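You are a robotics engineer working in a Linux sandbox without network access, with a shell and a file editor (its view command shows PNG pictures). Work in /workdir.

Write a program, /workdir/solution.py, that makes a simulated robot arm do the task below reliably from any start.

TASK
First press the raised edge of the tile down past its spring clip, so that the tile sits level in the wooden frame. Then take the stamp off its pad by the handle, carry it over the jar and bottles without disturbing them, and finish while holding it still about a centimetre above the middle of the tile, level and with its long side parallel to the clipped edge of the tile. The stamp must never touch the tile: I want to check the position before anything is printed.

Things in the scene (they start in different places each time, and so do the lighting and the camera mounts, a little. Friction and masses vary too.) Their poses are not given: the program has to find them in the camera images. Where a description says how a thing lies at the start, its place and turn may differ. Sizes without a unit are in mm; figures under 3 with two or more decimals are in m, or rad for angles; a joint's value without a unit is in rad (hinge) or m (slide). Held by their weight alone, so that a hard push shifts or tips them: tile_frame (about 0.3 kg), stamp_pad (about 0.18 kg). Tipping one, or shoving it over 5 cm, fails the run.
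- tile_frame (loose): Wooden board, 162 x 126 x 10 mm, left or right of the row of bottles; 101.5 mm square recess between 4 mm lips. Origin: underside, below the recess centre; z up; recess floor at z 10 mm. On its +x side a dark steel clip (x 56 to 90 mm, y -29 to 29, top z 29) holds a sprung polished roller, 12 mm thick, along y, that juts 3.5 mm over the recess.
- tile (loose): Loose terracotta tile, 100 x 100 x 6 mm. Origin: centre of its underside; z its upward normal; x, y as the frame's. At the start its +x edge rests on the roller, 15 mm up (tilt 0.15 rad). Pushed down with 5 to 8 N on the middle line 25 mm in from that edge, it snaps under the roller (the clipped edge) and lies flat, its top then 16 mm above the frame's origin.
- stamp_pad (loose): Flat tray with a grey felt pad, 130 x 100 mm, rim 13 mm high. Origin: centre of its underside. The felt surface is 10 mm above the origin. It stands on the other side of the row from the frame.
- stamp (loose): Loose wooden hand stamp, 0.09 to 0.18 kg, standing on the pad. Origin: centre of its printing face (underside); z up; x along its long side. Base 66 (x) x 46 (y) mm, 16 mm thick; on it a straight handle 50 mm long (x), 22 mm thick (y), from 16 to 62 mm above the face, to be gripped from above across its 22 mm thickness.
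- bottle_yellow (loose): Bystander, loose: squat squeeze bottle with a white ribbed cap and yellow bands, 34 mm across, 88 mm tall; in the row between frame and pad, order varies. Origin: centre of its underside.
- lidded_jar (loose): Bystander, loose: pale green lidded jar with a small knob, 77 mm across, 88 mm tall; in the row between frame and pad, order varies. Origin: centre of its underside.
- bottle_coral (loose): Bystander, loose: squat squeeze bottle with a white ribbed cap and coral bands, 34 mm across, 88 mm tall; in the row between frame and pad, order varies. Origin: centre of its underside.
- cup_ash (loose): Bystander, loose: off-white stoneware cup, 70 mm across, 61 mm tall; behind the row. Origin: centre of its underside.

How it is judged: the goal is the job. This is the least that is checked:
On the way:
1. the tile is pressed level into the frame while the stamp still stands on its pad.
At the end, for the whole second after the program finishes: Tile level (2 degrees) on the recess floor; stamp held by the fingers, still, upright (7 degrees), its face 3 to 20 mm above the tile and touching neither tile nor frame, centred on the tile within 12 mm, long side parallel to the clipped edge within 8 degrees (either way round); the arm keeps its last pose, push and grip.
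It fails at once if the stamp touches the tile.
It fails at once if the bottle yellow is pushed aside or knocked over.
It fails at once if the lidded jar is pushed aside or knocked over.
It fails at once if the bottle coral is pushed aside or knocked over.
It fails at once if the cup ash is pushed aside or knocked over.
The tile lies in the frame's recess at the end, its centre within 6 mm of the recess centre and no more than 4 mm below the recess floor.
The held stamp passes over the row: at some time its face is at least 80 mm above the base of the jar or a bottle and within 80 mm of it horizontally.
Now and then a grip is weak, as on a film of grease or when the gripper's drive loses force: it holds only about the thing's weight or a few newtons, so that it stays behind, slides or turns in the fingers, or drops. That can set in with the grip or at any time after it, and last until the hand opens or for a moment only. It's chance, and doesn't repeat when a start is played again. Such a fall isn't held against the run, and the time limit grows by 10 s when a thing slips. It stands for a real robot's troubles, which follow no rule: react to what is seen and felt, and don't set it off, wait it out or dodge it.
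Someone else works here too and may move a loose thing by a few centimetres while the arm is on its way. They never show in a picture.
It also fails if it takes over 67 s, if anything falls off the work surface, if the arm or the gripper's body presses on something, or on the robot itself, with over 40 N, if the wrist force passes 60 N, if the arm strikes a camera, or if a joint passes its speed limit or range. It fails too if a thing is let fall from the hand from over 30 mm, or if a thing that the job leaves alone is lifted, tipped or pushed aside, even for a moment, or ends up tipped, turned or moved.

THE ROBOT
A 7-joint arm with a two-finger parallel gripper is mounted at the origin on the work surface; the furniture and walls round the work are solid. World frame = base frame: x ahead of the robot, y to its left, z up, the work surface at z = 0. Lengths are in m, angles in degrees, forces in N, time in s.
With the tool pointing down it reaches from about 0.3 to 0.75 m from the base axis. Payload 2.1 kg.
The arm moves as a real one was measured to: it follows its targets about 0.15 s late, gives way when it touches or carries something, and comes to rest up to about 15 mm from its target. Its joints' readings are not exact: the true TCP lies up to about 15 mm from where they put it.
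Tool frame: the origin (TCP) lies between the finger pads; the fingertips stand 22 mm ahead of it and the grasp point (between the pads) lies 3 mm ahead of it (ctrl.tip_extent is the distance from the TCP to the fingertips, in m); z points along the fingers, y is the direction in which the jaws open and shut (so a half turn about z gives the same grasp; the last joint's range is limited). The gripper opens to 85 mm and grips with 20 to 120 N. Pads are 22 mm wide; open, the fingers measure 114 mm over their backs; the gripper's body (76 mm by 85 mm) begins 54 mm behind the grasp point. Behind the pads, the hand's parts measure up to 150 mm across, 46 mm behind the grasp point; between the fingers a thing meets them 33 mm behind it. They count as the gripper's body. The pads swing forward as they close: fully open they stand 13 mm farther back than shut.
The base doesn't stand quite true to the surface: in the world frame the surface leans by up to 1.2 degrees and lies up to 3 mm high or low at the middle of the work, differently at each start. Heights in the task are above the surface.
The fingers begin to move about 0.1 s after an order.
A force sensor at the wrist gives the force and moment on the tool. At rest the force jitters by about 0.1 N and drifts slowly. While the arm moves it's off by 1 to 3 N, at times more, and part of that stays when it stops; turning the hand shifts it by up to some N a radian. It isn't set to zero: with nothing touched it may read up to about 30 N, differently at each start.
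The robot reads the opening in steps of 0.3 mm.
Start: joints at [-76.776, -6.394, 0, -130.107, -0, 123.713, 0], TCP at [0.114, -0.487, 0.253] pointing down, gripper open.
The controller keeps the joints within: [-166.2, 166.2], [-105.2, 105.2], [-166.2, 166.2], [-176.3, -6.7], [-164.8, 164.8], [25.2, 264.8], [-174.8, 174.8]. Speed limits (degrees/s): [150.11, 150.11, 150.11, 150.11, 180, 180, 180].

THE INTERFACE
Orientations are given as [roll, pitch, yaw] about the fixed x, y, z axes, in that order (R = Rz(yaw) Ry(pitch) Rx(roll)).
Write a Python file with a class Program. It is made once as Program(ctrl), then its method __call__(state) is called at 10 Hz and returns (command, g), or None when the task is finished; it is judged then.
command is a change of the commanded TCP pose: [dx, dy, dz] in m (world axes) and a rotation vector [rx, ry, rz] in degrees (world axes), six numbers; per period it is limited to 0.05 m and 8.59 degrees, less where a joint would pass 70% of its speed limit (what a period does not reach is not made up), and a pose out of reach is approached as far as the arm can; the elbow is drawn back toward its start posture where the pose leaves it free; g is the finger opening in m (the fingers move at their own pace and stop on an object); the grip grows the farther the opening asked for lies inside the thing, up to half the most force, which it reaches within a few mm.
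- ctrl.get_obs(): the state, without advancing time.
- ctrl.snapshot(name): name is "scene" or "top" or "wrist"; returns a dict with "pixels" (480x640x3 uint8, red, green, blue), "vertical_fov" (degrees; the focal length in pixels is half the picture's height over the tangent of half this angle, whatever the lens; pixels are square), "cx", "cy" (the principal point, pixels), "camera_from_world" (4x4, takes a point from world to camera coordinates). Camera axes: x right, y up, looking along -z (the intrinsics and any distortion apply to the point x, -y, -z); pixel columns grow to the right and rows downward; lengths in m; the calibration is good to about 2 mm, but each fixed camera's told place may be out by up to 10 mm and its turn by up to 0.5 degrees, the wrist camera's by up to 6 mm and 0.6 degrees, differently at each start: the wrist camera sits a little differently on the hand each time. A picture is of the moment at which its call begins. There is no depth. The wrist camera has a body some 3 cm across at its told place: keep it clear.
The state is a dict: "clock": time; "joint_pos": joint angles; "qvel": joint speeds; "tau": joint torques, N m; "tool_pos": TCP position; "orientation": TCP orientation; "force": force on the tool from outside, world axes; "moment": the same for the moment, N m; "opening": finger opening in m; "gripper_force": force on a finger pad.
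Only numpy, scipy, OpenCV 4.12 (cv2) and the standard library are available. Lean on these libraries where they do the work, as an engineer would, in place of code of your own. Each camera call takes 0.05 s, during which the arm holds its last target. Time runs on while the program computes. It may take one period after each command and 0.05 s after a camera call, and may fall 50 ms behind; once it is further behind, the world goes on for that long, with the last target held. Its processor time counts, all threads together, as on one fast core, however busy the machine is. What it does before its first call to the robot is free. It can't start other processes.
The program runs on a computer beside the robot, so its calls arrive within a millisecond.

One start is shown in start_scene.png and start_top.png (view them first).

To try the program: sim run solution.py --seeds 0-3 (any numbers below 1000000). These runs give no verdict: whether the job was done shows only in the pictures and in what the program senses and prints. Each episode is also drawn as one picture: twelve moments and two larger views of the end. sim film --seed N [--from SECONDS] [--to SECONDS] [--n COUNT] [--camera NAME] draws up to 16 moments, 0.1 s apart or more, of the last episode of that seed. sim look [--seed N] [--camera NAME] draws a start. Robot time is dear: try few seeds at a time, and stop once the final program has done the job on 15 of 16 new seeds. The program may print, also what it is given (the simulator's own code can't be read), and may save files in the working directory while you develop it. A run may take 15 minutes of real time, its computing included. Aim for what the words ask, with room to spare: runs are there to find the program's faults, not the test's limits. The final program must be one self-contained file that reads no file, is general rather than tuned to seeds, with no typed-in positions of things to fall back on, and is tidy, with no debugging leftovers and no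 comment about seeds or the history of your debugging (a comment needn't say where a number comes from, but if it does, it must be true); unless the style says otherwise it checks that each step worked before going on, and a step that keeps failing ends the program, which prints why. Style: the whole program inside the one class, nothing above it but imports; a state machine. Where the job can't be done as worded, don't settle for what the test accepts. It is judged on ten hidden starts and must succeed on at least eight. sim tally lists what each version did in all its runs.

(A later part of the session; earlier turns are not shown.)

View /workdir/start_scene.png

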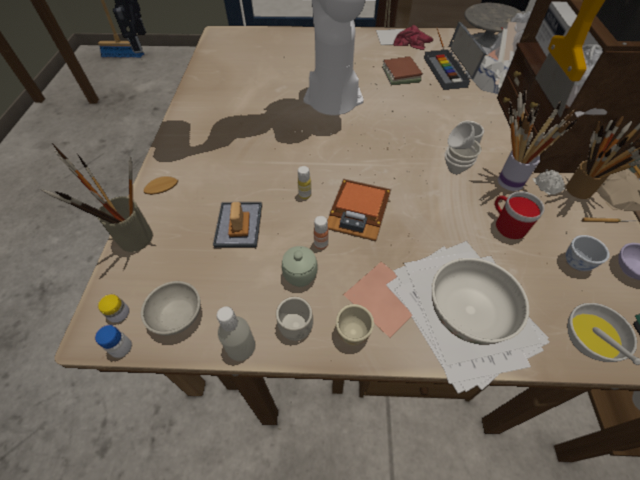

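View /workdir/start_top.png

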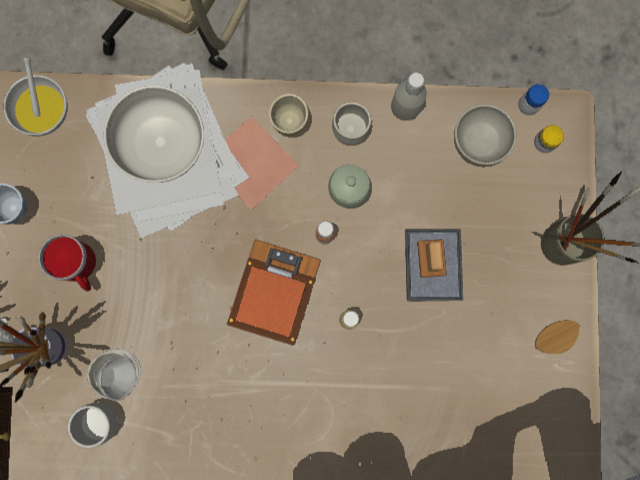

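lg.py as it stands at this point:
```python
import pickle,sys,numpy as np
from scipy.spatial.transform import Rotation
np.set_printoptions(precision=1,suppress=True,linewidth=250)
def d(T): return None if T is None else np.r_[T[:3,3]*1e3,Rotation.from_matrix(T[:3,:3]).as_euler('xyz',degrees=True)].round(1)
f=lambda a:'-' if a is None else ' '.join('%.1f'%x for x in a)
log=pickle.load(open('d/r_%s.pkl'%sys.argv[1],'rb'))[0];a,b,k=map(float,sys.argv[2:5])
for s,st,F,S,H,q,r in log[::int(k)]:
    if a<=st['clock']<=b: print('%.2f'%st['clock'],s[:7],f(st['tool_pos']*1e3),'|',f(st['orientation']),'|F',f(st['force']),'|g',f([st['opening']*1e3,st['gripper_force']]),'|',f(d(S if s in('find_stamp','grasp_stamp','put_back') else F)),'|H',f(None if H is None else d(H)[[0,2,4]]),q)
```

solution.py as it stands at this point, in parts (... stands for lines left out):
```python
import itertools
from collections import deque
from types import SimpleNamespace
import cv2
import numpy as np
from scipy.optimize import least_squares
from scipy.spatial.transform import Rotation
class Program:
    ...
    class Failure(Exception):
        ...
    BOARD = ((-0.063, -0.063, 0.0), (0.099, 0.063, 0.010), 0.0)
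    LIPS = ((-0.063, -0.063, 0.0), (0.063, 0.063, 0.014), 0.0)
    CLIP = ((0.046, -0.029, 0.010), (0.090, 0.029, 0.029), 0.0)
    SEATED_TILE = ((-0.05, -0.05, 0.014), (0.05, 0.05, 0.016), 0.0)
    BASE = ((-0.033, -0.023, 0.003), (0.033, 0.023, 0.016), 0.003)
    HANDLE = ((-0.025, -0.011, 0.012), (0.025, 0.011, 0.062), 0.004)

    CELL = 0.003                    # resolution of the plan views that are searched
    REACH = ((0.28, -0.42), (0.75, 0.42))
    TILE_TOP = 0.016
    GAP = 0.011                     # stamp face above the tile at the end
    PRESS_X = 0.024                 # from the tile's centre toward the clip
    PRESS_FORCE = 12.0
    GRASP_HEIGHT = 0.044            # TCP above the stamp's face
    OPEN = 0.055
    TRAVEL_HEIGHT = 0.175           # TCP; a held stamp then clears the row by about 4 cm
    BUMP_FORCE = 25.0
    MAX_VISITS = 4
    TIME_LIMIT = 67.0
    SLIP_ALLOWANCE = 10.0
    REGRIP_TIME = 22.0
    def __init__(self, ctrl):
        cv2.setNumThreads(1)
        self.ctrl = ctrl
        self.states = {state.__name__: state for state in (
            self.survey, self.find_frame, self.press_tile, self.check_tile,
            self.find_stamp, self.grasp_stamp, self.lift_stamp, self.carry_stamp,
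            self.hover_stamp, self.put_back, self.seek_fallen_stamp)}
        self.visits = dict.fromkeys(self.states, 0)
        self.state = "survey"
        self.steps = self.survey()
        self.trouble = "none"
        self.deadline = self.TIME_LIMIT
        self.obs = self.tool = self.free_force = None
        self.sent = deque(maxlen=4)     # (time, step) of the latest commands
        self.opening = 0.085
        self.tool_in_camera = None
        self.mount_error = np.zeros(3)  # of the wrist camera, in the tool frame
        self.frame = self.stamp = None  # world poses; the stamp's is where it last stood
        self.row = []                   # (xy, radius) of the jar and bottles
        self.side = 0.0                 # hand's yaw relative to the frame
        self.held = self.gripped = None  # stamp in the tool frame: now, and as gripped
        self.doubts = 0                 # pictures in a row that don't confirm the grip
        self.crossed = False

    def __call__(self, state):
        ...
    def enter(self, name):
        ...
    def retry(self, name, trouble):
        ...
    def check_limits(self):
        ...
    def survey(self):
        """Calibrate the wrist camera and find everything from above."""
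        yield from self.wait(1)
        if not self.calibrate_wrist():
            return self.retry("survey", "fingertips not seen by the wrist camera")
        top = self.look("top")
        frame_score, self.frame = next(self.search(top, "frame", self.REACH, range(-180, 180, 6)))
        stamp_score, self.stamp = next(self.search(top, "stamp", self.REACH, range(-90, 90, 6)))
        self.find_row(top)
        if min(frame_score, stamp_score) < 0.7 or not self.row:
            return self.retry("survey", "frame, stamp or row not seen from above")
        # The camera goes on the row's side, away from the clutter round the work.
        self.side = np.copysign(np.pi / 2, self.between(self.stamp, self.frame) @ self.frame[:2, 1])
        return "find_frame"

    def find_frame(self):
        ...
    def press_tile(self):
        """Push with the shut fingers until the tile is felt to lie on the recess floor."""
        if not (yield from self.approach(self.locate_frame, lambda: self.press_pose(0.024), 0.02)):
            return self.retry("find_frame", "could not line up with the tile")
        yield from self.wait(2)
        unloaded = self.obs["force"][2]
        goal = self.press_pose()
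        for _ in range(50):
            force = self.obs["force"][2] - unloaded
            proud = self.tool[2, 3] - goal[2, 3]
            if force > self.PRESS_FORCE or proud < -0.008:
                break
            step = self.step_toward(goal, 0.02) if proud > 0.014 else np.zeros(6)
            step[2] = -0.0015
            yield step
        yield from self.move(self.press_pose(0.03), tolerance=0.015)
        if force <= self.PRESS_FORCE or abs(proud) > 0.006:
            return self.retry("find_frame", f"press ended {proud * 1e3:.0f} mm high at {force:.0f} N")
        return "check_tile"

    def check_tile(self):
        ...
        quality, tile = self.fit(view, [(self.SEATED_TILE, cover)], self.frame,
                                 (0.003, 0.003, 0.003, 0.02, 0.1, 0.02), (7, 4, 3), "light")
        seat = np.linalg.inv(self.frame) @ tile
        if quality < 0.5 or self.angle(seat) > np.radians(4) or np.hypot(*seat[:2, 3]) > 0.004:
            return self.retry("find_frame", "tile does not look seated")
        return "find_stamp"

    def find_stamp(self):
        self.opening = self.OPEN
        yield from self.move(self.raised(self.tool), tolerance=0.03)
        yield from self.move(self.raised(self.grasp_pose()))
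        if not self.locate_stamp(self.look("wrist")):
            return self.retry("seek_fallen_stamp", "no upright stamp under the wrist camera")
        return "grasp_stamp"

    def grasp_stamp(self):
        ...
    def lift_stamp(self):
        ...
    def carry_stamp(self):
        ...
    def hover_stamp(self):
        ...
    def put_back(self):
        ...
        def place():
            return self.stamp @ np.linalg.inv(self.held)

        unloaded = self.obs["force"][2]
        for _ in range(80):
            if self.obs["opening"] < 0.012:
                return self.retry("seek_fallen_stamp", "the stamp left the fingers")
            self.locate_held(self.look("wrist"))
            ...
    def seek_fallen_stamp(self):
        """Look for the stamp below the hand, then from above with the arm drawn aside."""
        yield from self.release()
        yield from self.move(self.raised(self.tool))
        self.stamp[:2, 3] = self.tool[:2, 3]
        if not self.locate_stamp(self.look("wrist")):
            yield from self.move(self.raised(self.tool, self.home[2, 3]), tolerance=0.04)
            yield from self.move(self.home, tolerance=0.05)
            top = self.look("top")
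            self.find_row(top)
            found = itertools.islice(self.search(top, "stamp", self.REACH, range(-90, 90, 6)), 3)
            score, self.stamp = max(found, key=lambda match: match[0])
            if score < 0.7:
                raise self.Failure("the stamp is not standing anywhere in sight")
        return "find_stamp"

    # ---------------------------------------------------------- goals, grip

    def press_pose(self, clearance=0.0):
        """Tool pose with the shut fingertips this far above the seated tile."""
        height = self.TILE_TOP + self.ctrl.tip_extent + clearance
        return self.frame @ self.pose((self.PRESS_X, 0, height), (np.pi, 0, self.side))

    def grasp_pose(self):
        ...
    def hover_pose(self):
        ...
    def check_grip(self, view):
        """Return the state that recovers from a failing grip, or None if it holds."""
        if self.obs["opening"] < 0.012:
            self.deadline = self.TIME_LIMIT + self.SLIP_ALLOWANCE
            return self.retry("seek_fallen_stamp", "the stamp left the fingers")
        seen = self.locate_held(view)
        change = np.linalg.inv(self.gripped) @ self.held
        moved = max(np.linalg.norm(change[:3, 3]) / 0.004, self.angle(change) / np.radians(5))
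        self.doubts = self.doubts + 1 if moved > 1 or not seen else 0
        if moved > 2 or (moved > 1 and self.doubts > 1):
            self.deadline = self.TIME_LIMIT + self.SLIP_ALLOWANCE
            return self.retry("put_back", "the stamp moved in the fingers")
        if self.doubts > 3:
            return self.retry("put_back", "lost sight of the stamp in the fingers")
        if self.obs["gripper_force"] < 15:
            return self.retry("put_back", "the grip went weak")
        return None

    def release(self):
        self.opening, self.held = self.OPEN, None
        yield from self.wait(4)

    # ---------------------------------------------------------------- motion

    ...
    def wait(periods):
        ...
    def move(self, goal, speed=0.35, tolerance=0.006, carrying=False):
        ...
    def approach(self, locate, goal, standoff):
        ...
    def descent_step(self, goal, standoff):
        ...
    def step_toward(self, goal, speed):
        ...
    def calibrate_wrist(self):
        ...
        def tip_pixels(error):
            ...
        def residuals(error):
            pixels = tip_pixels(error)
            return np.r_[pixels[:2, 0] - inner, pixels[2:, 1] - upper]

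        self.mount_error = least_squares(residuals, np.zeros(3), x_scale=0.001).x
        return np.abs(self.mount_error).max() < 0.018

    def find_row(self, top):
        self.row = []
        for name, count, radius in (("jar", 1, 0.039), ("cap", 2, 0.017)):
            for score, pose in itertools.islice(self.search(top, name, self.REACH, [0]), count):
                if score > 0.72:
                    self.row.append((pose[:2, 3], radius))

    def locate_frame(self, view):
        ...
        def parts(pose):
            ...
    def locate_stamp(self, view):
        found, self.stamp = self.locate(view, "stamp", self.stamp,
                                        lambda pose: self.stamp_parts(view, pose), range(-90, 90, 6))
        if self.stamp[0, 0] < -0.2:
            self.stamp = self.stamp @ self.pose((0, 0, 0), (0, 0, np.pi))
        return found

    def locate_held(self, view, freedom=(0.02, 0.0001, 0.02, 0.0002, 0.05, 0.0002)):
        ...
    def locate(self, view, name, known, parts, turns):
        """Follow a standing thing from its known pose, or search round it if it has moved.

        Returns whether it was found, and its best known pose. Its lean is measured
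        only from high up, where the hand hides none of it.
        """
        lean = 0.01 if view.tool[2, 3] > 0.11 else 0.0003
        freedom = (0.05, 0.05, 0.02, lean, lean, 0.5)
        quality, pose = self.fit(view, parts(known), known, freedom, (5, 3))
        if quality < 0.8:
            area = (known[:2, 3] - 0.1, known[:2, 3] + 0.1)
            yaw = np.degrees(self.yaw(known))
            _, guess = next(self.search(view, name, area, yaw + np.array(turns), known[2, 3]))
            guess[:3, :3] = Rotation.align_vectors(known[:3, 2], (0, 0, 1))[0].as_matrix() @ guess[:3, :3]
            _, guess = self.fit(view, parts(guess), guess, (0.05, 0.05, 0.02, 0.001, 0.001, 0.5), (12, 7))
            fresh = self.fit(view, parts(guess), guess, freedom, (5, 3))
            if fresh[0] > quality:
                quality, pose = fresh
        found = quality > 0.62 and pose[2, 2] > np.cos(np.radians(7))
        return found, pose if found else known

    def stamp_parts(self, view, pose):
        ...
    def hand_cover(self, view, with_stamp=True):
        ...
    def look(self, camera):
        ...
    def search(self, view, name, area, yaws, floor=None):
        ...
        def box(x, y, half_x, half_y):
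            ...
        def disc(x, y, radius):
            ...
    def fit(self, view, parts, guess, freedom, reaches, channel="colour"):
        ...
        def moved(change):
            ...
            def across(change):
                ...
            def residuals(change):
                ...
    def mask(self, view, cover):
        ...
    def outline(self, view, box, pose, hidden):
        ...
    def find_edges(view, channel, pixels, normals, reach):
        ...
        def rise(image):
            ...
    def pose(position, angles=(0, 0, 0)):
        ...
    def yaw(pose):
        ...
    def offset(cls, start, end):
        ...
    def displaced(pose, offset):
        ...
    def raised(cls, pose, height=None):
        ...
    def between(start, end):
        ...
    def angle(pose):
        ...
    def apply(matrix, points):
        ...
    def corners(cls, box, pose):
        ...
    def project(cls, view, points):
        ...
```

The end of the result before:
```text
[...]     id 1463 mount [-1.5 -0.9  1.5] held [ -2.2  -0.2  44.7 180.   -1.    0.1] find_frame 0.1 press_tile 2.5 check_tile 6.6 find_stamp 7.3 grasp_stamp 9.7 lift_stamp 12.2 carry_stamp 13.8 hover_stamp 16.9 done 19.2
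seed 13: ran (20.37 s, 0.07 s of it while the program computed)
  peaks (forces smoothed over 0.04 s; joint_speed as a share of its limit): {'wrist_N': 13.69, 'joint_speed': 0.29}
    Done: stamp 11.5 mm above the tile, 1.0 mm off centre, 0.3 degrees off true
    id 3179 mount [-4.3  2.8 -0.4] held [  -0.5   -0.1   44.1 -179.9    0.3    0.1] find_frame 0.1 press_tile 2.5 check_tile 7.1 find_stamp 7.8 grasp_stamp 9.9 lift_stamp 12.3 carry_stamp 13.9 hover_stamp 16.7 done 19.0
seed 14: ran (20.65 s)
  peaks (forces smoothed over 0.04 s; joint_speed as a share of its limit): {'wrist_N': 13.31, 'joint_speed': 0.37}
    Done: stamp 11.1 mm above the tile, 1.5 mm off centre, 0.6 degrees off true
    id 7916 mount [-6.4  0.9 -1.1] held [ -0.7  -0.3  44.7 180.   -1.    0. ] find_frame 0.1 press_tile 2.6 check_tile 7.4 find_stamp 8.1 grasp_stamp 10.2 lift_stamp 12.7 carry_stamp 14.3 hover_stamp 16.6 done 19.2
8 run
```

```bash
cd /workdir; python3 lg.py 7117 6.9 9.2 1; python3 lg.py 9134 5 6.1 1;python3 lg.py 1463 5.5 6.5 1; python3 lg.py 349 13.6 15.3 1
```

```text
6.95 press_t 481.9 121.6 56.1 | 179.7 0.4 108.2 |F -0.2 -5.4 0.7 |g 0.0 0.0 | 459.5 113.9 4.3 -0.2 -0.3 18.6 |H - []
7.05 press_t 482.0 121.6 55.3 | 179.7 0.4 108.1 |F -1.2 -5.5 4.1 |g -0.0 1.9 | 459.5 113.9 4.3 -0.2 -0.3 18.6 |H - []
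7.15 press_t 482.0 121.7 55.3 | 179.7 0.4 108.0 |F -1.2 -5.8 4.5 |g -0.0 2.0 | 459.5 113.9 4.3 -0.2 -0.3 18.6 |H - []
7.25 press_t 482.0 121.7 55.0 | 179.7 0.4 108.0 |F -1.0 -5.7 4.4 |g -0.0 1.8 | 459.5 113.9 4.3 -0.2 -0.3 18.6 |H - []
7.35 press_t 482.1 121.8 53.9 | 179.6 0.4 107.9 |F 0.2 -5.0 2.9 |g -0.0 1.1 | 459.5 113.9 4.3 -0.2 -0.3 18.6 |H - []
7.45 press_t 482.3 121.9 51.5 | 179.6 0.4 107.9 |F 0.3 -5.4 0.9 |g 0.0 0.1 | 459.5 113.9 4.3 -0.2 -0.3 18.6 |H - []
7.55 press_t 481.9 121.9 48.1 | 179.6 0.3 107.9 |F 0.2 -5.5 0.9 |g 0.0 0.2 | 459.5 113.9 4.3 -0.2 -0.3 18.6 |H - []
7.65 press_t 481.6 121.9 45.4 | 179.7 0.3 107.8 |F 0.5 -5.0 0.1 |g 0.0 0.0 | 459.5 113.9 4.3 -0.2 -0.3 18.6 |H - []
7.75 press_t 481.7 121.9 43.7 | 179.7 0.3 107.8 |F -4.7 -6.2 13.2 |g -0.0 7.1 | 459.5 113.9 4.3 -0.2 -0.3 18.6 |H - []
7.85 press_t 482.0 122.1 43.8 | 179.7 0.3 107.7 |F -1.2 -5.7 3.4 |g -0.0 1.4 | 459.5 113.9 4.3 -0.2 -0.3 18.6 |H - []
7.95 press_t 483.5 122.6 44.7 | 179.5 0.3 107.7 |F -0.4 -5.3 0.2 |g 0.0 0.0 | 459.5 113.9 4.3 -0.2 -0.3 18.6 |H - []
8.05 press_t 487.6 123.9 48.4 | 179.0 0.3 107.6 |F -0.3 -5.0 0.2 |g 0.0 0.0 | 459.5 113.9 4.3 -0.2 -0.3 18.6 |H - []
8.15 press_t 491.5 124.8 55.0 | 178.2 0.3 107.7 |F -0.3 -5.0 0.4 |g 0.0 0.0 | 459.5 113.9 4.3 -0.2 -0.3 18.6 |H - []
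8.25 press_t 492.5 124.7 62.0 | 178.1 0.3 107.8 |F 0.2 -5.8 0.4 |g 0.0 0.0 | 459.5 113.9 4.3 -0.2 -0.3 18.6 |H - []
8.35 check_t 491.1 124.0 68.0 | 178.5 0.3 108.1 |F 1.1 -5.5 -0.4 |g 0.0 0.0 | 459.5 113.9 4.3 -0.2 -0.3 18.6 |H - []
8.45 check_t 488.3 123.2 71.8 | 179.0 0.4 108.3 |F 0.2 -4.9 0.2 |g 0.0 0.0 | 459.5 113.9 4.3 -0.2 -0.3 18.6 |H - []
8.55 check_t 485.8 122.6 75.7 | 179.4 0.3 108.4 |F -0.3 -5.0 -0.6 |g 0.0 0.0 | 459.5 113.9 4.3 -0.2 -0.3 18.6 |H - []
8.65 check_t 485.0 122.1 85.3 | 179.6 0.3 108.5 |F 0.7 -4.8 -1.0 |g 0.0 0.0 | 459.5 113.9 4.3 -0.2 -0.3 18.6 |H - []
8.75 check_t 485.1 121.5 104.6 | 179.6 0.4 108.5 |F 0.0 -5.9 -1.1 |g 0.0 0.0 | 459.5 113.9 4.3 -0.2 -0.3 18.6 |H - []
8.85 check_t 485.7 121.1 132.7 | 179.5 0.6 108.5 |F 1.3 -4.8 0.2 |g 0.0 0.0 | 459.5 113.9 4.3 -0.2 -0.3 18.6 |H - []
8.95 check_t 483.7 120.7 159.8 | 179.3 0.7 108.5 |F 0.8 -5.2 2.6 |g 0.0 0.0 | 459.5 113.9 4.3 -0.2 -0.3 18.6 |H - []
9.05 find_st 479.7 120.4 176.5 | 179.4 0.7 108.5 |F -0.0 -5.1 1.8 |g 0.0 0.0 | 433.0 -306.0 10.0 0.0 0.0 0.0 |H - [0.94, 1.0]
9.20 find_st 476.5 120.2 180.4 | 179.7 0.5 108.5 |F 0.5 -4.0 0.6 |g 0.0 0.0 | 433.0 -306.0 10.0 0.0 0.0 0.0 |H - []
5.08 press_t 392.0 -305.8 53.7 | 179.3 -1.1 -92.3 |F -1.5 1.4 7.9 |g -0.0 1.8 | 367.7 -306.1 3.5 -1.0 0.7 -1.7 |H - []
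5.17 press_t 392.0 -305.8 53.5 | 179.3 -1.1 -92.4 |F -1.3 1.2 8.1 |g -0.0 1.8 | 367.7 -306.1 3.5 -1.0 0.7 -1.7 |H - []
5.28 press_t 392.1 -305.8 52.6 | 179.4 -1.1 -92.4 |F -0.8 1.4 6.7 |g -0.0 1.2 | 367.7 -306.1 3.5 -1.0 0.7 -1.7 |H - []
5.38 press_t 392.3 -305.7 50.3 | 179.4 -1.1 -92.4 |F -0.7 0.2 4.2 |g 0.0 0.0 | 367.7 -306.1 3.5 -1.0 0.7 -1.7 |H - []
5.47 press_t 392.0 -305.4 46.9 | 179.4 -1.1 -92.5 |F -0.1 0.5 4.2 |g 0.0 0.1 | 367.7 -306.1 3.5 -1.0 0.7 -1.7 |H - []
5.58 press_t 391.6 -305.2 44.0 | 179.4 -1.0 -92.5 |F -0.6 0.5 4.0 |g 0.0 0.0 | 367.7 -306.1 3.5 -1.0 0.7 -1.7 |H - []
5.67 press_t 391.5 -305.2 42.2 | 179.4 -1.0 -92.5 |F -4.0 3.9 19.3 |g 0.0 8.5 | 367.7 -306.1 3.5 -1.0 0.7 -1.7 |H - []
5.78 press_t 391.7 -305.3 42.3 | 179.4 -1.1 -92.6 |F -1.2 0.9 6.5 |g -0.0 1.0 | 367.7 -306.1 3.5 -1.0 0.7 -1.7 |H - []
5.88 press_t 392.5 -305.6 42.8 | 179.5 -1.1 -92.7 |F -1.0 1.0 3.6 |g 0.0 0.0 | 367.7 -306.1 3.5 -1.0 0.7 -1.7 |H - []
5.97 press_t 395.5 -307.4 46.7 | 180.0 -1.3 -92.7 |F 0.2 0.2 3.1 |g 0.0 0.0 | 367.7 -306.1 3.5 -1.0 0.7 -1.7 |H - []
6.08 press_t 399.0 -309.9 54.1 | -179.3 -1.8 -92.6 |F -0.8 -0.0 3.8 |g 0.0 0.0 | 367.7 -306.1 3.5 -1.0 0.7 -1.7 |H - []
5.53 press_t 448.0 -212.2 53.8 | 179.4 -1.7 -70.0 |F 0.8 6.8 2.3 |g -0.0 2.0 | 425.9 -222.0 3.0 -1.6 0.6 20.6 |H - []
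5.63 press_t 448.0 -212.2 53.7 | 179.4 -1.7 -70.0 |F 0.9 6.9 2.2 |g -0.0 1.9 | 425.9 -222.0 3.0 -1.6 0.6 20.6 |H - []
5.73 press_t 448.1 -212.2 52.8 | 179.4 -1.8 -70.1 |F 1.3 6.6 0.9 |g -0.0 1.3 | 425.9 -222.0 3.0 -1.6 0.6 20.6 |H - []
5.83 press_t 448.4 -212.0 50.6 | 179.5 -1.8 -70.1 |F 2.5 5.9 -0.6 |g 0.0 0.1 | 425.9 -222.0 3.0 -1.6 0.6 20.6 |H - []
5.93 press_t 448.1 -211.7 47.3 | 179.5 -1.7 -70.1 |F 2.5 6.5 -1.0 |g 0.0 0.2 | 425.9 -222.0 3.0 -1.6 0.6 20.6 |H - []
6.03 press_t 447.7 -211.6 44.3 | 179.5 -1.7 -70.2 |F 1.8 6.4 -1.7 |g 0.0 0.0 | 425.9 -222.0 3.0 -1.6 0.6 20.6 |H - []
6.13 press_t 447.5 -211.5 42.3 | 179.5 -1.7 -70.2 |F -2.5 8.8 13.3 |g 0.0 8.2 | 425.9 -222.0 3.0 -1.6 0.6 20.6 |H - []
6.23 press_t 447.7 -211.6 42.4 | 179.5 -1.7 -70.3 |F 0.2 6.6 3.5 |g -0.0 2.6 | 425.9 -222.0 3.0 -1.6 0.6 20.6 |H - []
6.33 press_t 448.4 -211.7 43.0 | 179.6 -1.7 -70.4 |F 1.6 6.1 -2.6 |g 0.0 0.0 | 425.9 -222.0 3.0 -1.6 0.6 20.6 |H - []
6.43 press_t 451.8 -212.7 46.7 | 180.0 -2.0 -70.3 |F 1.8 6.0 -3.1 |g 0.0 0.0 | 425.9 -222.0 3.0 -1.6 0.6 20.6 |H - []
13.61 grasp_s 525.6 -248.6 59.0 | 178.8 0.3 3.5 |F -3.7 2.9 -3.4 |g 54.9 0.0 | 526.5 -248.1 13.2 -1.0 0.0 3.5 |H - [0.94]
13.76 grasp_s 527.2 -248.8 59.3 | 178.8 0.0 3.5 |F -3.3 2.8 -2.6 |g 54.9 0.0 | 526.5 -248.1 13.2 -1.0 0.0 3.5 |H - []
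13.86 grasp_s 528.0 -248.9 59.7 | 178.8 -0.1 3.5 |F -3.2 2.9 -3.0 |g 41.7 0.0 | 526.5 -248.1 13.2 -1.0 0.0 3.5 |H - []
13.96 grasp_s 528.1 -248.7 59.7 | 178.9 -0.1 3.5 |F -3.1 3.0 -3.1 |g 26.8 0.0 | 526.5 -248.1 13.2 -1.0 0.0 3.5 |H - []
14.06 grasp_s 528.5 -248.5 59.8 | 179.0 -0.2 3.5 |F -3.8 2.9 -3.3 |g 21.4 58.6 | 526.5 -248.1 13.2 -1.0 0.0 3.5 |H - []
14.16 lift_st 528.5 -248.6 59.7 | 179.1 -0.3 3.4 |F -4.3 2.9 -0.8 |g 21.4 58.8 | 461.2 125.1 -3.0 -2.4 0.2 20.3 |H -2.1 45.8 0.4 [0.93, 0.92]
14.36 put_bac 528.7 -248.6 59.7 | 179.2 -0.4 3.3 |F -3.6 2.8 -3.0 |g 22.0 3.8 | 526.5 -248.1 13.2 -1.0 0.0 3.5 |H - [0.93, 0.92]
14.56 put_bac 532.5 -248.9 63.7 | 179.1 -0.8 3.4 |F -3.1 2.5 -2.8 |g 22.0 3.1 | 526.5 -248.1 13.2 -1.0 0.0 3.5 |H - []
14.66 put_bac 533.3 -249.0 65.5 | 179.0 -1.0 3.4 |F -3.3 3.0 -2.5 |g 35.3 0.0 | 526.5 -248.1 13.2 -1.0 0.0 3.5 |H - []
14.76 put_bac 533.4 -249.3 65.7 | 179.1 -1.1 3.4 |F -3.4 3.0 -2.6 |g 50.2 0.0 | 526.5 -248.1 13.2 -1.0 0.0 3.5 |H - []
14.86 find_st 533.3 -249.4 65.6 | 179.2 -1.1 3.4 |F -3.3 3.0 -2.7 |g 54.9 0.0 | 526.5 -248.1 13.2 -1.0 0.0 3.5 |H - []
14.96 find_st 533.3 -249.3 65.6 | 179.2 -1.1 3.4 |F -3.0 3.0 -2.7 |g 54.9 0.0 | 526.5 -248.1 13.2 -1.0 0.0 3.5 |H - []
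15.06 find_st 534.2 -249.7 67.5 | 179.1 -1.3 3.5 |F -3.8 3.1 -3.9 |g 54.9 0.0 | 526.5 -248.1 13.2 -1.0 0.0 3.5 |H - []
15.16 find_st 537.9 -251.4 76.4 | 178.7 -1.9 3.7 |F -3.7 2.6 -4.3 |g 54.9 0.0 | 526.5 -248.1 13.2 -1.0 0.0 3.5 |H - []
15.26 find_st 541.2 -252.5 95.0 | 178.5 -2.3 4.0 |F -4.0 3.1 -4.6 |g 54.9 0.0 | 526.5 -248.1 13.2 -1.0 0.0 3.5 |H - []
```

```bash
cd /workdir; python3 - <<'E'
s=open('solution.py').read()
def R(a,b):
    global s
    assert s.count(a)==1,a
    s=s.replace(a,b)
R('''        for _ in range(50):
            force = self.obs["force"][2] - unloaded
''','''        pushes = deque([0.0], maxlen=2)
        for _ in range(50):
            pushes.append(self.obs["force"][2] - unloaded)
            force = min(pushes)     # the brief knock of landing doesn't count
''')
R("PRESS_FORCE = 12.0","PRESS_FORCE = 11.0")
a=s.index('        """Look for the stamp below the hand');b=s.index('    # ---------------------------------------------------------- goals')
s=s[:a]+'''        """Draw the arm aside and look for the stamp from above."""
        yield from self.release()
        yield from self.move(self.raised(self.tool, self.home[2, 3]), tolerance=0.04)
        yield from self.move(self.home, tolerance=0.05)
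        top = self.look("top")
        self.find_row(top)
        # On the tile it doesn't stand out from above; then the last estimate is kept.
        self.stamp = next((match for match in self.stamp_matches(top) if all(
            np.linalg.norm(self.between(match, other)) > 0.02 for other in self.lookalikes)), self.stamp)
        for xy, radius in self.row:
            along, beside = abs((xy - self.stamp[:2, 3]) @ self.stamp[:2, :2])
            if along < radius + 0.012 and beside < 0.08:
                raise self.Failure("the stamp fell too near the jar or a bottle to be picked up safely")
        return "find_stamp"

'''+s[b:]
R('''        stamp_score, self.stamp = next(self.search(top, "stamp", self.REACH, range(-90, 90, 6)))
        self.find_row(top)
        if min(frame_score, stamp_score) < 0.7 or not self.row:
            return self.retry("survey", "frame, stamp or row not seen from above")
''','''        stamps = self.stamp_matches(top)
        self.find_row(top)
        if frame_score < 0.75 or not stamps or not self.row:
            return self.retry("survey", "frame, stamp or row not seen from above")
        self.stamp, *self.lookalikes = stamps
''')
R('''    def find_row(self, top):''','''    def stamp_matches(self, top):
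        """Poses of what looks like the stamp from above, best first."""
        matches = itertools.islice(self.search(top, "stamp", self.REACH, range(-90, 90, 6)), 4)
        return [pose for score, pose in matches if score > 0.68]

    def find_row(self, top):''')
R('''        self.side = 0.0  ''','''        self.lookalikes = []            # clutter that resembles the stamp from above
        self.side = 0.0  ''')
R('''            self.deadline = self.TIME_LIMIT + self.SLIP_ALLOWANCE
            return self.retry("seek_fallen_stamp", "the stamp left the fingers")
''','''            return self.note_fall()
''')
R('''                return self.retry("seek_fallen_stamp", "the stamp left the fingers")
''','''                return self.note_fall()
''')
R('''    def release(self):''','''    def note_fall(self):
        """Expect the lost stamp straight below the hand, and name the state that looks there."""
        self.deadline = self.TIME_LIMIT + self.SLIP_ALLOWANCE
        stayed = np.linalg.norm(self.between(self.tool, self.stamp)) < 0.025
        if not stayed:
            over_tile = np.linalg.norm(self.between(self.tool, self.frame)) < 0.06
            floor = self.frame[2, 3] + (self.TILE_TOP if over_tile else 0)
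            self.stamp = self.pose((*self.tool[:2, 3], floor), (0, 0, self.yaw(self.tool)))
            if over_tile:
                print("The stamp slipped out over the tile and may have marked it.")
        return self.retry("find_stamp" if stayed else "seek_fallen_stamp", "the stamp left the fingers")

    def release(self):''')
R('''    def find_stamp(self):
        self.opening = self.OPEN
''','''    def find_stamp(self):
        self.opening, self.held = self.OPEN, None
''')
R('''            _, guess = next(self.search(view, name, area, yaw + np.array(turns), known[2, 3]))
            guess[:3, :3] = Rotation.align_vectors(known[:3, 2], (0, 0, 1))[0].as_matrix() @ guess[:3, :3]
            _, guess = self.fit(view, parts(guess), guess, (0.05, 0.05, 0.02, 0.001, 0.001, 0.5), (12, 7))
            fresh = self.fit(view, parts(guess), guess, freedom, (5, 3))
            if fresh[0] > quality:
                quality, pose = fresh
        found = quality > 0.62 and pose[2, 2] > np.cos(np.radians(7))
''','''            _, match = next(self.search(view, name, area, yaw + np.array(turns), known[2, 3]))
            match[:3, :3] = Rotation.align_vectors(known[:3, 2], (0, 0, 1))[0].as_matrix() @ match[:3, :3]
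            for guess, rough_lean in ((match, 0.1 * lean), (known, 0.1 * lean), (match, 5 * lean)):
                rough = (*freedom[:3], rough_lean, rough_lean, freedom[5])
                _, guess = self.fit(view, parts(guess), guess, rough, (12, 7))
                quality, pose = max((quality, pose), self.fit(view, parts(guess), guess, freedom, (5, 3)),
                                    key=lambda result: result[0])
                if quality > 0.7:
                    break
        found = quality > 0.62 and pose[2, 2] > np.cos(np.radians(18))
''')
R("if self.stamp[0, 0] < -0.2:","if self.stamp[0, 0] < -0.45:")
open('solution.py','w').write(s)
E
cat > inj.txt <<'E'

Logged=Program
class Program(Logged):
    t0=None;n=0
    def __call__(s,st):
        if MODE=='weak' and s.t0 is not None and s.visits['grasp_stamp']==1: st=dict(st,gripper_force=3.)
        return super().__call__(st)
    def tamper(s,r):
        if r is None: return r
        if s.t0 is None and WHEN(s): s.t0=s.obs['clock'];print('inject',MODE,s.t0)
        if s.t0 is not None and MODE!='weak' and s.n<N: s.n+=1; return r[0],G
        return r
E
mk(){ (cat solution.py wrap.txt inj.txt; echo "$2") > $1; }
mk i1.py "MODE='weak';WHEN=lambda s:s.state=='hover_stamp' and s.tool[2,3]<.1"
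mk i2.py "MODE='drop';N=3;G=.026;WHEN=lambda s:s.state=='carry_stamp' and np.linalg.norm(s.between(s.tool,s.frame))<.22"
mk i3.py "MODE='slide';N=1;G=.0222;WHEN=lambda s:s.state=='lift_stamp' and s.tool[2,3]>.11"
(sim run i1.py --seeds 15; sim run i2.py --seeds 8; sim run i3.py --seeds 20) | grep -v -e printed
```

```text
seed 15: ran (34.96 s, 0.06 s of it while the program computed)
  peaks (forces smoothed over 0.04 s; joint_speed as a share of its limit): {'wrist_N': 14.68, 'joint_speed': 0.54}
    inject weak 18.2083
    18.4 s, hover_stamp: the grip went weak
    Done: stamp 11.0 mm above the tile, 1.4 mm off centre, 0.5 degrees off true
    id 1643 mount [-3.  -6.1  0.8] held [  -0.9   -0.3   45.3 -179.9   -2.4    0.1] find_frame 0.1 press_tile 2.3 check_tile 7.5 find_stamp 8.2 grasp_stamp 10.6 lift_stamp 13.0 carry_stamp 14.6 hover_stamp 17.4 put_back 18.4 find_stamp 23.2 grasp_stamp 24.5 lift_stamp 26.9 carry_stamp 28.5 hover_stamp 31.1 done 33.6
seed 15 drawn, picture: /workdir/pics/film_20_15.png
1 run
seed 8: ran (34.81 s, 0.06 s of it while the program computed)
  peaks (forces smoothed over 0.04 s; joint_speed as a share of its limit): {'wrist_N': 15.04, 'joint_speed': 0.47}
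    inject drop 15.4083
    15.7 s, carry_stamp: the grip went weak
    16.2 s, put_back: the stamp left the fingers
    21.2 s, find_stamp: no upright stamp under the wrist camera
    26.1 s, find_stamp: no upright stamp under the wrist camera
    31.0 s, find_stamp: no upright stamp under the wrist camera
    Stopped in find_stamp: too many tries; last trouble: no upright stamp under the wrist camera
    id 9134 mount [-5.4 -2.7 -1.4] held None find_frame 0.1 press_tile 1.9 check_tile 6.9 find_stamp 7.6 grasp_stamp 9.5 lift_stamp 11.9 carry_stamp 13.5 put_back 15.7 seek_fallen_stamp 16.2 find_stamp 18.7 seek_fallen_stamp 21.2 find_stamp 23.6 seek_fallen_stamp 26.1 find_stamp 28.5 seek_fallen_stamp 31.0 find_stamp 33.4
seed 8 drawn, picture: /workdir/pics/film_21_8.png
1 run
seed 20: ran (25.35 s, 0.05 s of it while the program computed)
  peaks (forces smoothed over 0.04 s; joint_speed as a share of its limit): {'wrist_N': 15.24, 'joint_speed': 0.54}
    inject slide 13.75
    14.1 s, lift_stamp: the stamp moved in the fingers
    14.2 s, put_back: the stamp left the fingers
    Done: stamp 11.3 mm above the tile, 1.7 mm off centre, 0.8 degrees off true
    id 8373 mount [-3.7 -0.3 -0.4] held [ -0.3  -0.2  44.5 179.9  -0.2  -0. ] find_frame 0.1 press_tile 2.2 check_tile 7.2 find_stamp 7.9 grasp_stamp 10.1 lift_stamp 12.4 put_back 14.1 find_stamp 14.2 grasp_stamp 14.2 lift_stamp 16.9 carry_stamp 18.6 hover_stamp 21.6 done 23.9
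seed 20 drawn, picture: /workdir/pics/film_22_20.png
1 run
```

View /workdir/pics/film_21_8.png

```bash
cd /workdir; python3 lg.py 8373 13.5 15.2 1; python3 lg.py 1643 18 23.4 2; python3 lg.py 9134 15 16.6 1; sim film --seed 8 --from 15.4 --to 16.5 --n 12
```

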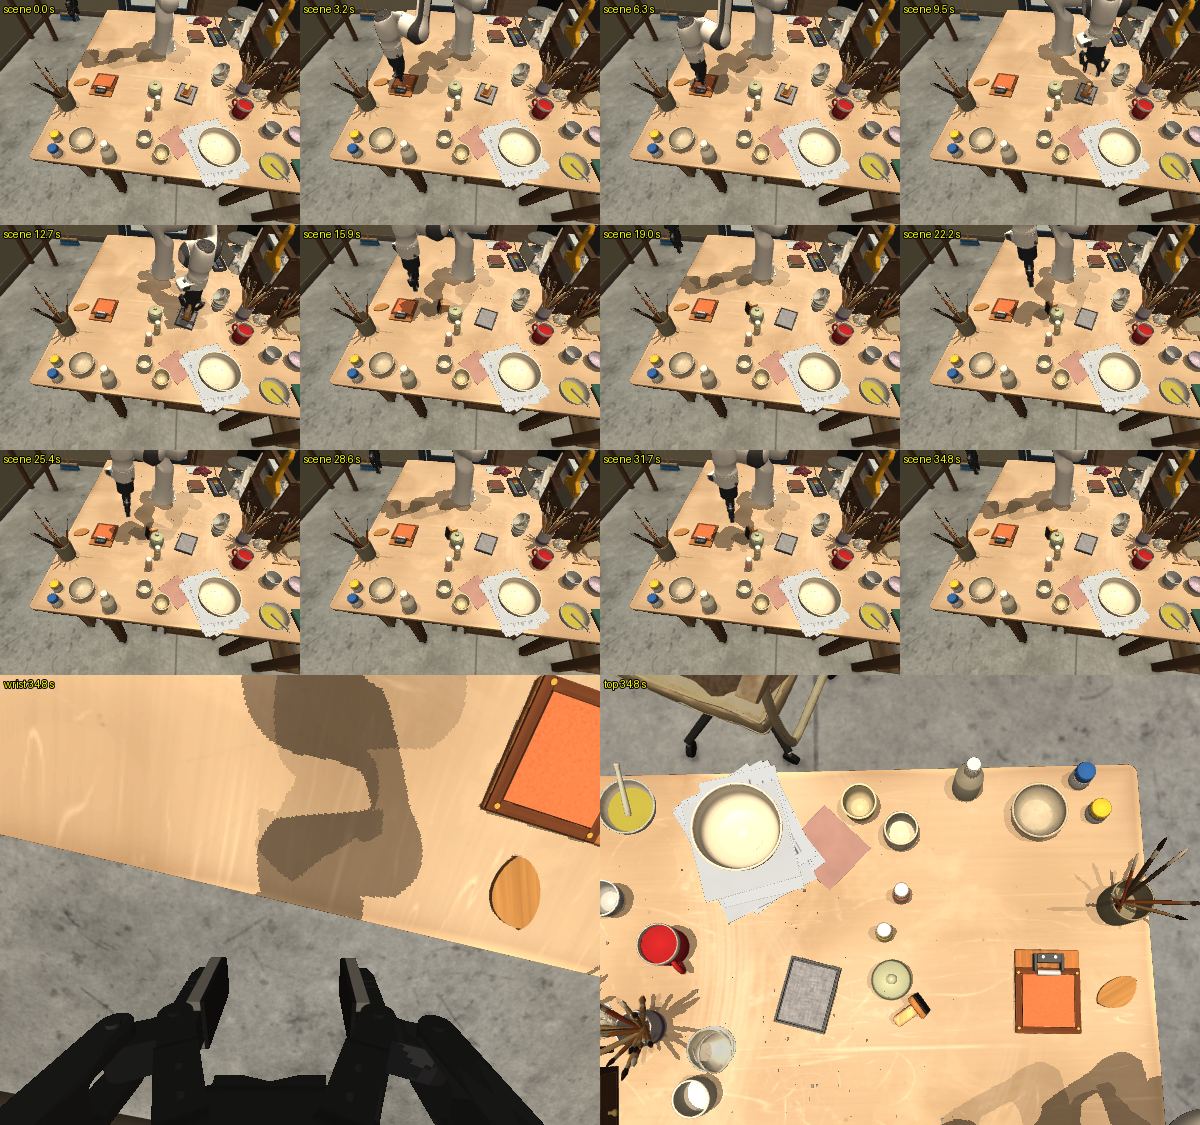

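```text
13.60 lift_st 413.2 202.7 92.1 | 179.5 -1.3 -28.5 |F 3.9 -2.0 -1.3 |g 21.4 58.6 | 493.7 -277.9 4.4 -1.8 -0.5 -19.0 |H -1.0 43.7 1.7 [0.93]
13.75 lift_st 415.2 202.4 120.9 | 179.4 -1.3 -28.3 |F 4.7 -2.1 0.4 |g 21.4 58.6 | 493.7 -277.9 4.4 -1.8 -0.5 -19.0 |H -1.0 43.7 1.6 [0.92]
13.90 lift_st 414.0 201.9 152.1 | 179.3 -1.6 -28.1 |F 4.5 -2.2 0.5 |g 21.4 58.6 | 493.7 -277.9 4.4 -1.8 -0.5 -19.0 |H -1.0 43.7 1.7 [0.91]
14.05 put_bac 410.0 200.9 168.9 | 179.2 -1.6 -27.9 |F 5.2 -2.0 1.2 |g 22.0 0.0 | 409.6 202.2 10.0 -0.6 -0.4 -27.6 |H 10.4 119.8 2.1 [0.24, 0.24, 0.7, 0.27, 0.29, 0.43]
14.25 grasp_s 407.9 200.2 172.1 | 179.1 -1.3 -27.8 |F 4.4 -1.7 1.3 |g 0.0 0.0 | 418.1 193.2 11.8 -0.5 -0.4 -30.2 |H - [0.58, 0.89, 0.88, 0.94]
14.45 grasp_s 402.2 200.1 161.7 | 178.6 0.3 -27.7 |F 4.8 -1.1 2.4 |g 0.0 0.0 | 417.5 193.8 10.6 -0.6 -0.4 -29.9 |H - [0.91]
14.60 grasp_s 402.0 196.3 146.6 | 178.0 1.1 -28.2 |F 4.2 -2.0 1.0 |g 20.7 0.0 | 417.3 194.4 10.5 -0.5 -0.4 -29.9 |H - [0.87]
14.75 grasp_s 406.5 194.4 129.5 | 178.2 1.3 -28.8 |F 5.4 -2.0 0.8 |g 43.4 0.0 | 416.9 194.9 10.5 -0.5 -0.5 -29.9 |H - [0.95]
14.90 grasp_s 410.8 195.3 119.3 | 178.8 1.1 -29.0 |F 4.0 -2.0 0.8 |g 54.9 0.0 | 416.5 195.3 10.5 -0.5 -0.6 -29.8 |H - [0.94]
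15.05 grasp_s 413.9 197.0 112.1 | 179.4 0.9 -29.0 |F 4.7 -1.6 2.1 |g 54.9 0.0 | 416.3 195.4 10.4 -0.5 -0.8 -29.8 |H - [0.93]
15.20 grasp_s 413.8 197.6 96.1 | 179.8 0.7 -29.0 |F 4.2 -1.8 1.4 |g 54.9 0.0 | 416.0 196.1 10.4 -0.5 -0.8 -29.8 |H - [0.94]
18.06 hover_s 378.0 -308.8 112.3 | 176.9 -1.1 -110.2 |F -1.3 -0.6 1.2 |g 21.4 58.7 | 383.2 -311.0 -8.0 -0.4 1.3 -19.0 |H -1.1 44.7 -1.7 [0.76, 0.89]
18.36 put_bac 383.5 -311.5 78.4 | 177.9 -1.3 -110.5 |F -0.5 -1.4 0.4 |g 21.4 3.0 | 485.2 121.6 13.0 -0.2 -0.9 9.2 |H -1.0 44.8 -1.8 [0.81, 0.82]
18.71 put_bac 390.6 -315.7 84.5 | 179.5 -1.5 -110.1 |F -0.4 -1.0 -0.3 |g 21.4 3.0 | 485.2 121.6 13.0 -0.2 -0.9 9.2 |H -1.1 44.8 -1.9 [0.82]
19.01 put_bac 397.2 -316.7 150.2 | -179.0 -0.8 -110.1 |F -1.0 -2.0 2.3 |g 21.4 3.0 | 485.2 121.6 13.0 -0.2 -0.9 9.2 |H -0.9 44.7 -1.5 [0.79]
19.31 put_bac 393.0 -313.3 170.7 | -179.1 -0.6 -109.9 |F -1.7 -2.1 0.7 |g 21.4 3.0 | 485.2 121.6 13.0 -0.2 -0.9 9.2 |H -0.8 44.6 -1.2 [0.78]
19.61 put_bac 409.0 -269.4 166.2 | 179.9 -0.5 -100.4 |F -0.7 -1.5 -0.2 |g 21.4 3.0 | 485.2 121.6 13.0 -0.2 -0.9 9.2 |H -0.9 44.7 -1.4 [0.85]
19.91 put_bac 428.8 -174.7 173.7 | 179.8 -0.7 -84.1 |F -1.6 0.3 1.8 |g 21.4 3.0 | 485.2 121.6 13.0 -0.2 -0.9 9.2 |H -0.8 44.8 -1.6 [0.77]
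20.21 put_bac 439.8 -86.3 178.1 | 179.6 -1.5 -67.6 |F -1.7 -1.2 1.2 |g 21.4 3.0 | 485.2 121.6 13.0 -0.2 -0.9 9.2 |H -0.6 44.9 -1.2 [0.8]
20.51 put_bac 448.9 1.2 178.6 | 179.1 -2.1 -51.1 |F -2.3 -1.0 1.2 |g 21.4 3.0 | 485.2 121.6 13.0 -0.2 -0.9 9.2 |H -0.7 45.0 -1.4 [0.83]
20.81 put_bac 464.6 76.9 182.0 | 179.5 -2.3 -35.0 |F -0.9 1.0 2.9 |g 21.4 3.0 | 485.2 121.6 13.0 -0.2 -0.9 9.2 |H -0.6 45.1 -1.4 [0.85]
21.11 put_bac 478.2 102.1 174.9 | 179.6 -1.3 -19.1 |F -1.2 -2.0 -0.4 |g 21.4 3.0 | 485.2 121.6 13.0 -0.2 -0.9 9.2 |H -0.9 44.8 -1.2 [0.82]
21.41 put_bac 482.7 115.4 164.3 | 179.8 -1.1 -3.0 |F -1.4 -0.5 2.0 |g 21.4 3.0 | 485.2 121.6 13.0 -0.2 -0.9 9.2 |H -1.0 44.6 -1.1 [0.82]
21.71 put_bac 483.1 119.3 112.2 | -179.8 -1.2 6.0 |F -1.7 -2.0 0.5 |g 21.4 3.0 | 485.2 121.6 13.0 -0.2 -0.9 9.2 |H -1.1 44.6 -1.3 [0.86]
22.01 put_bac 485.3 121.0 71.2 | -179.9 -1.8 9.0 |F -1.4 -1.5 0.2 |g 21.4 3.0 | 485.2 121.6 13.0 -0.2 -0.9 9.2 |H -1.1 44.6 -1.3 [0.87]
22.31 put_bac 486.8 121.7 62.1 | 179.8 -2.3 9.8 |F -1.9 -1.1 1.3 |g 21.4 3.0 | 485.2 121.6 13.0 -0.2 -0.9 9.2 |H -1.1 44.7 -1.4 [0.85]
22.61 put_bac 486.2 121.3 59.0 | 179.7 -2.3 9.9 |F -1.6 -1.5 0.9 |g 21.4 3.0 | 485.2 121.6 13.0 -0.2 -0.9 9.2 |H -1.1 44.6 -1.4 [0.84]
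22.91 put_bac 486.0 121.3 57.7 | 179.6 -2.3 10.0 |F -4.0 -1.4 9.6 |g 21.4 3.0 | 485.2 121.6 13.0 -0.2 -0.9 9.2 |H - []
23.11 put_bac 486.1 120.5 56.8 | 179.5 -2.4 10.0 |F -1.9 -1.2 2.4 |g 49.5 3.0 | 485.2 121.6 13.0 -0.2 -0.9 9.2 |H - []
23.31 find_st 486.3 120.3 56.7 | 179.3 -2.5 10.0 |F -2.1 -1.2 2.4 |g 54.9 3.0 | 485.2 121.6 13.0 -0.2 -0.9 9.2 |H - []
15.11 carry_s 404.8 -22.0 176.1 | 179.4 -0.5 -50.2 |F 1.2 2.9 1.4 |g 21.4 58.6 | 366.4 -309.4 2.0 -0.9 0.8 -1.9 |H -1.2 43.7 0.8 [0.75]
15.26 carry_s 400.4 -61.1 175.7 | 179.3 -0.4 -57.1 |F 1.1 0.3 2.4 |g 21.4 58.6 | 366.4 -309.4 2.0 -0.9 0.8 -1.9 |H -1.1 43.6 1.0 [0.77]
15.41 carry_s 391.9 -101.8 175.3 | 179.5 -0.2 -65.1 |F 0.2 0.5 2.2 |g 21.4 58.6 | 366.4 -309.4 2.0 -0.9 0.8 -1.9 |H -1.2 42.8 1.9 [0.78]
15.56 carry_s 384.5 -136.8 176.5 | 179.8 -0.2 -73.2 |F 0.2 0.9 3.0 |g 21.4 58.6 | 366.4 -309.4 2.0 -0.9 0.8 -1.9 |H -1.2 43.4 0.9 [0.75]
15.71 put_bac 380.3 -173.0 179.6 | -179.8 -0.2 -80.8 |F 0.8 -0.8 5.0 |g 26.1 0.0 | 399.3 158.2 13.6 -0.2 0.1 -20.6 |H -1.2 43.4 0.9 [0.16, 0.2, 0.17, 0.14, 0.19, 0.22]
15.91 put_bac 375.1 -217.9 179.7 | 179.9 -0.1 -87.1 |F -0.9 -5.6 5.0 |g 26.1 0.0 | 399.3 158.2 13.6 -0.2 0.1 -20.6 |H -1.2 43.4 0.9 [0.18, 0.25, 0.25]
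16.06 put_bac 382.9 -188.9 172.9 | 178.5 0.1 -83.0 |F -0.2 -1.6 4.2 |g 26.1 0.0 | 399.3 158.2 13.6 -0.2 0.1 -20.6 |H -1.2 43.4 0.9 [0.11, 0.19, 0.19]
16.21 seek_fa 393.7 -132.3 168.0 | 177.5 -0.1 -75.0 |F 1.5 1.7 3.9 |g 5.1 0.0 | 366.4 -309.4 2.0 -0.9 0.8 -1.9 |H - []
16.31 seek_fa 395.3 -101.2 168.0 | 177.3 -0.2 -70.0 |F 0.4 1.2 3.5 |g 0.0 0.0 | 366.4 -309.4 2.0 -0.9 0.8 -1.9 |H - []
16.41 seek_fa 394.5 -79.7 170.4 | 177.5 -0.5 -66.7 |F 0.2 3.8 3.5 |g 13.2 0.0 | 366.4 -309.4 2.0 -0.9 0.8 -1.9 |H - []
16.51 seek_fa 392.1 -78.3 173.0 | 177.8 -0.7 -65.6 |F -0.3 1.5 4.4 |g 28.1 0.0 | 366.4 -309.4 2.0 -0.9 0.8 -1.9 |H - []
picture: /workdir/pics/part_0_8.png
```

View /workdir/pics/part_0_8.png

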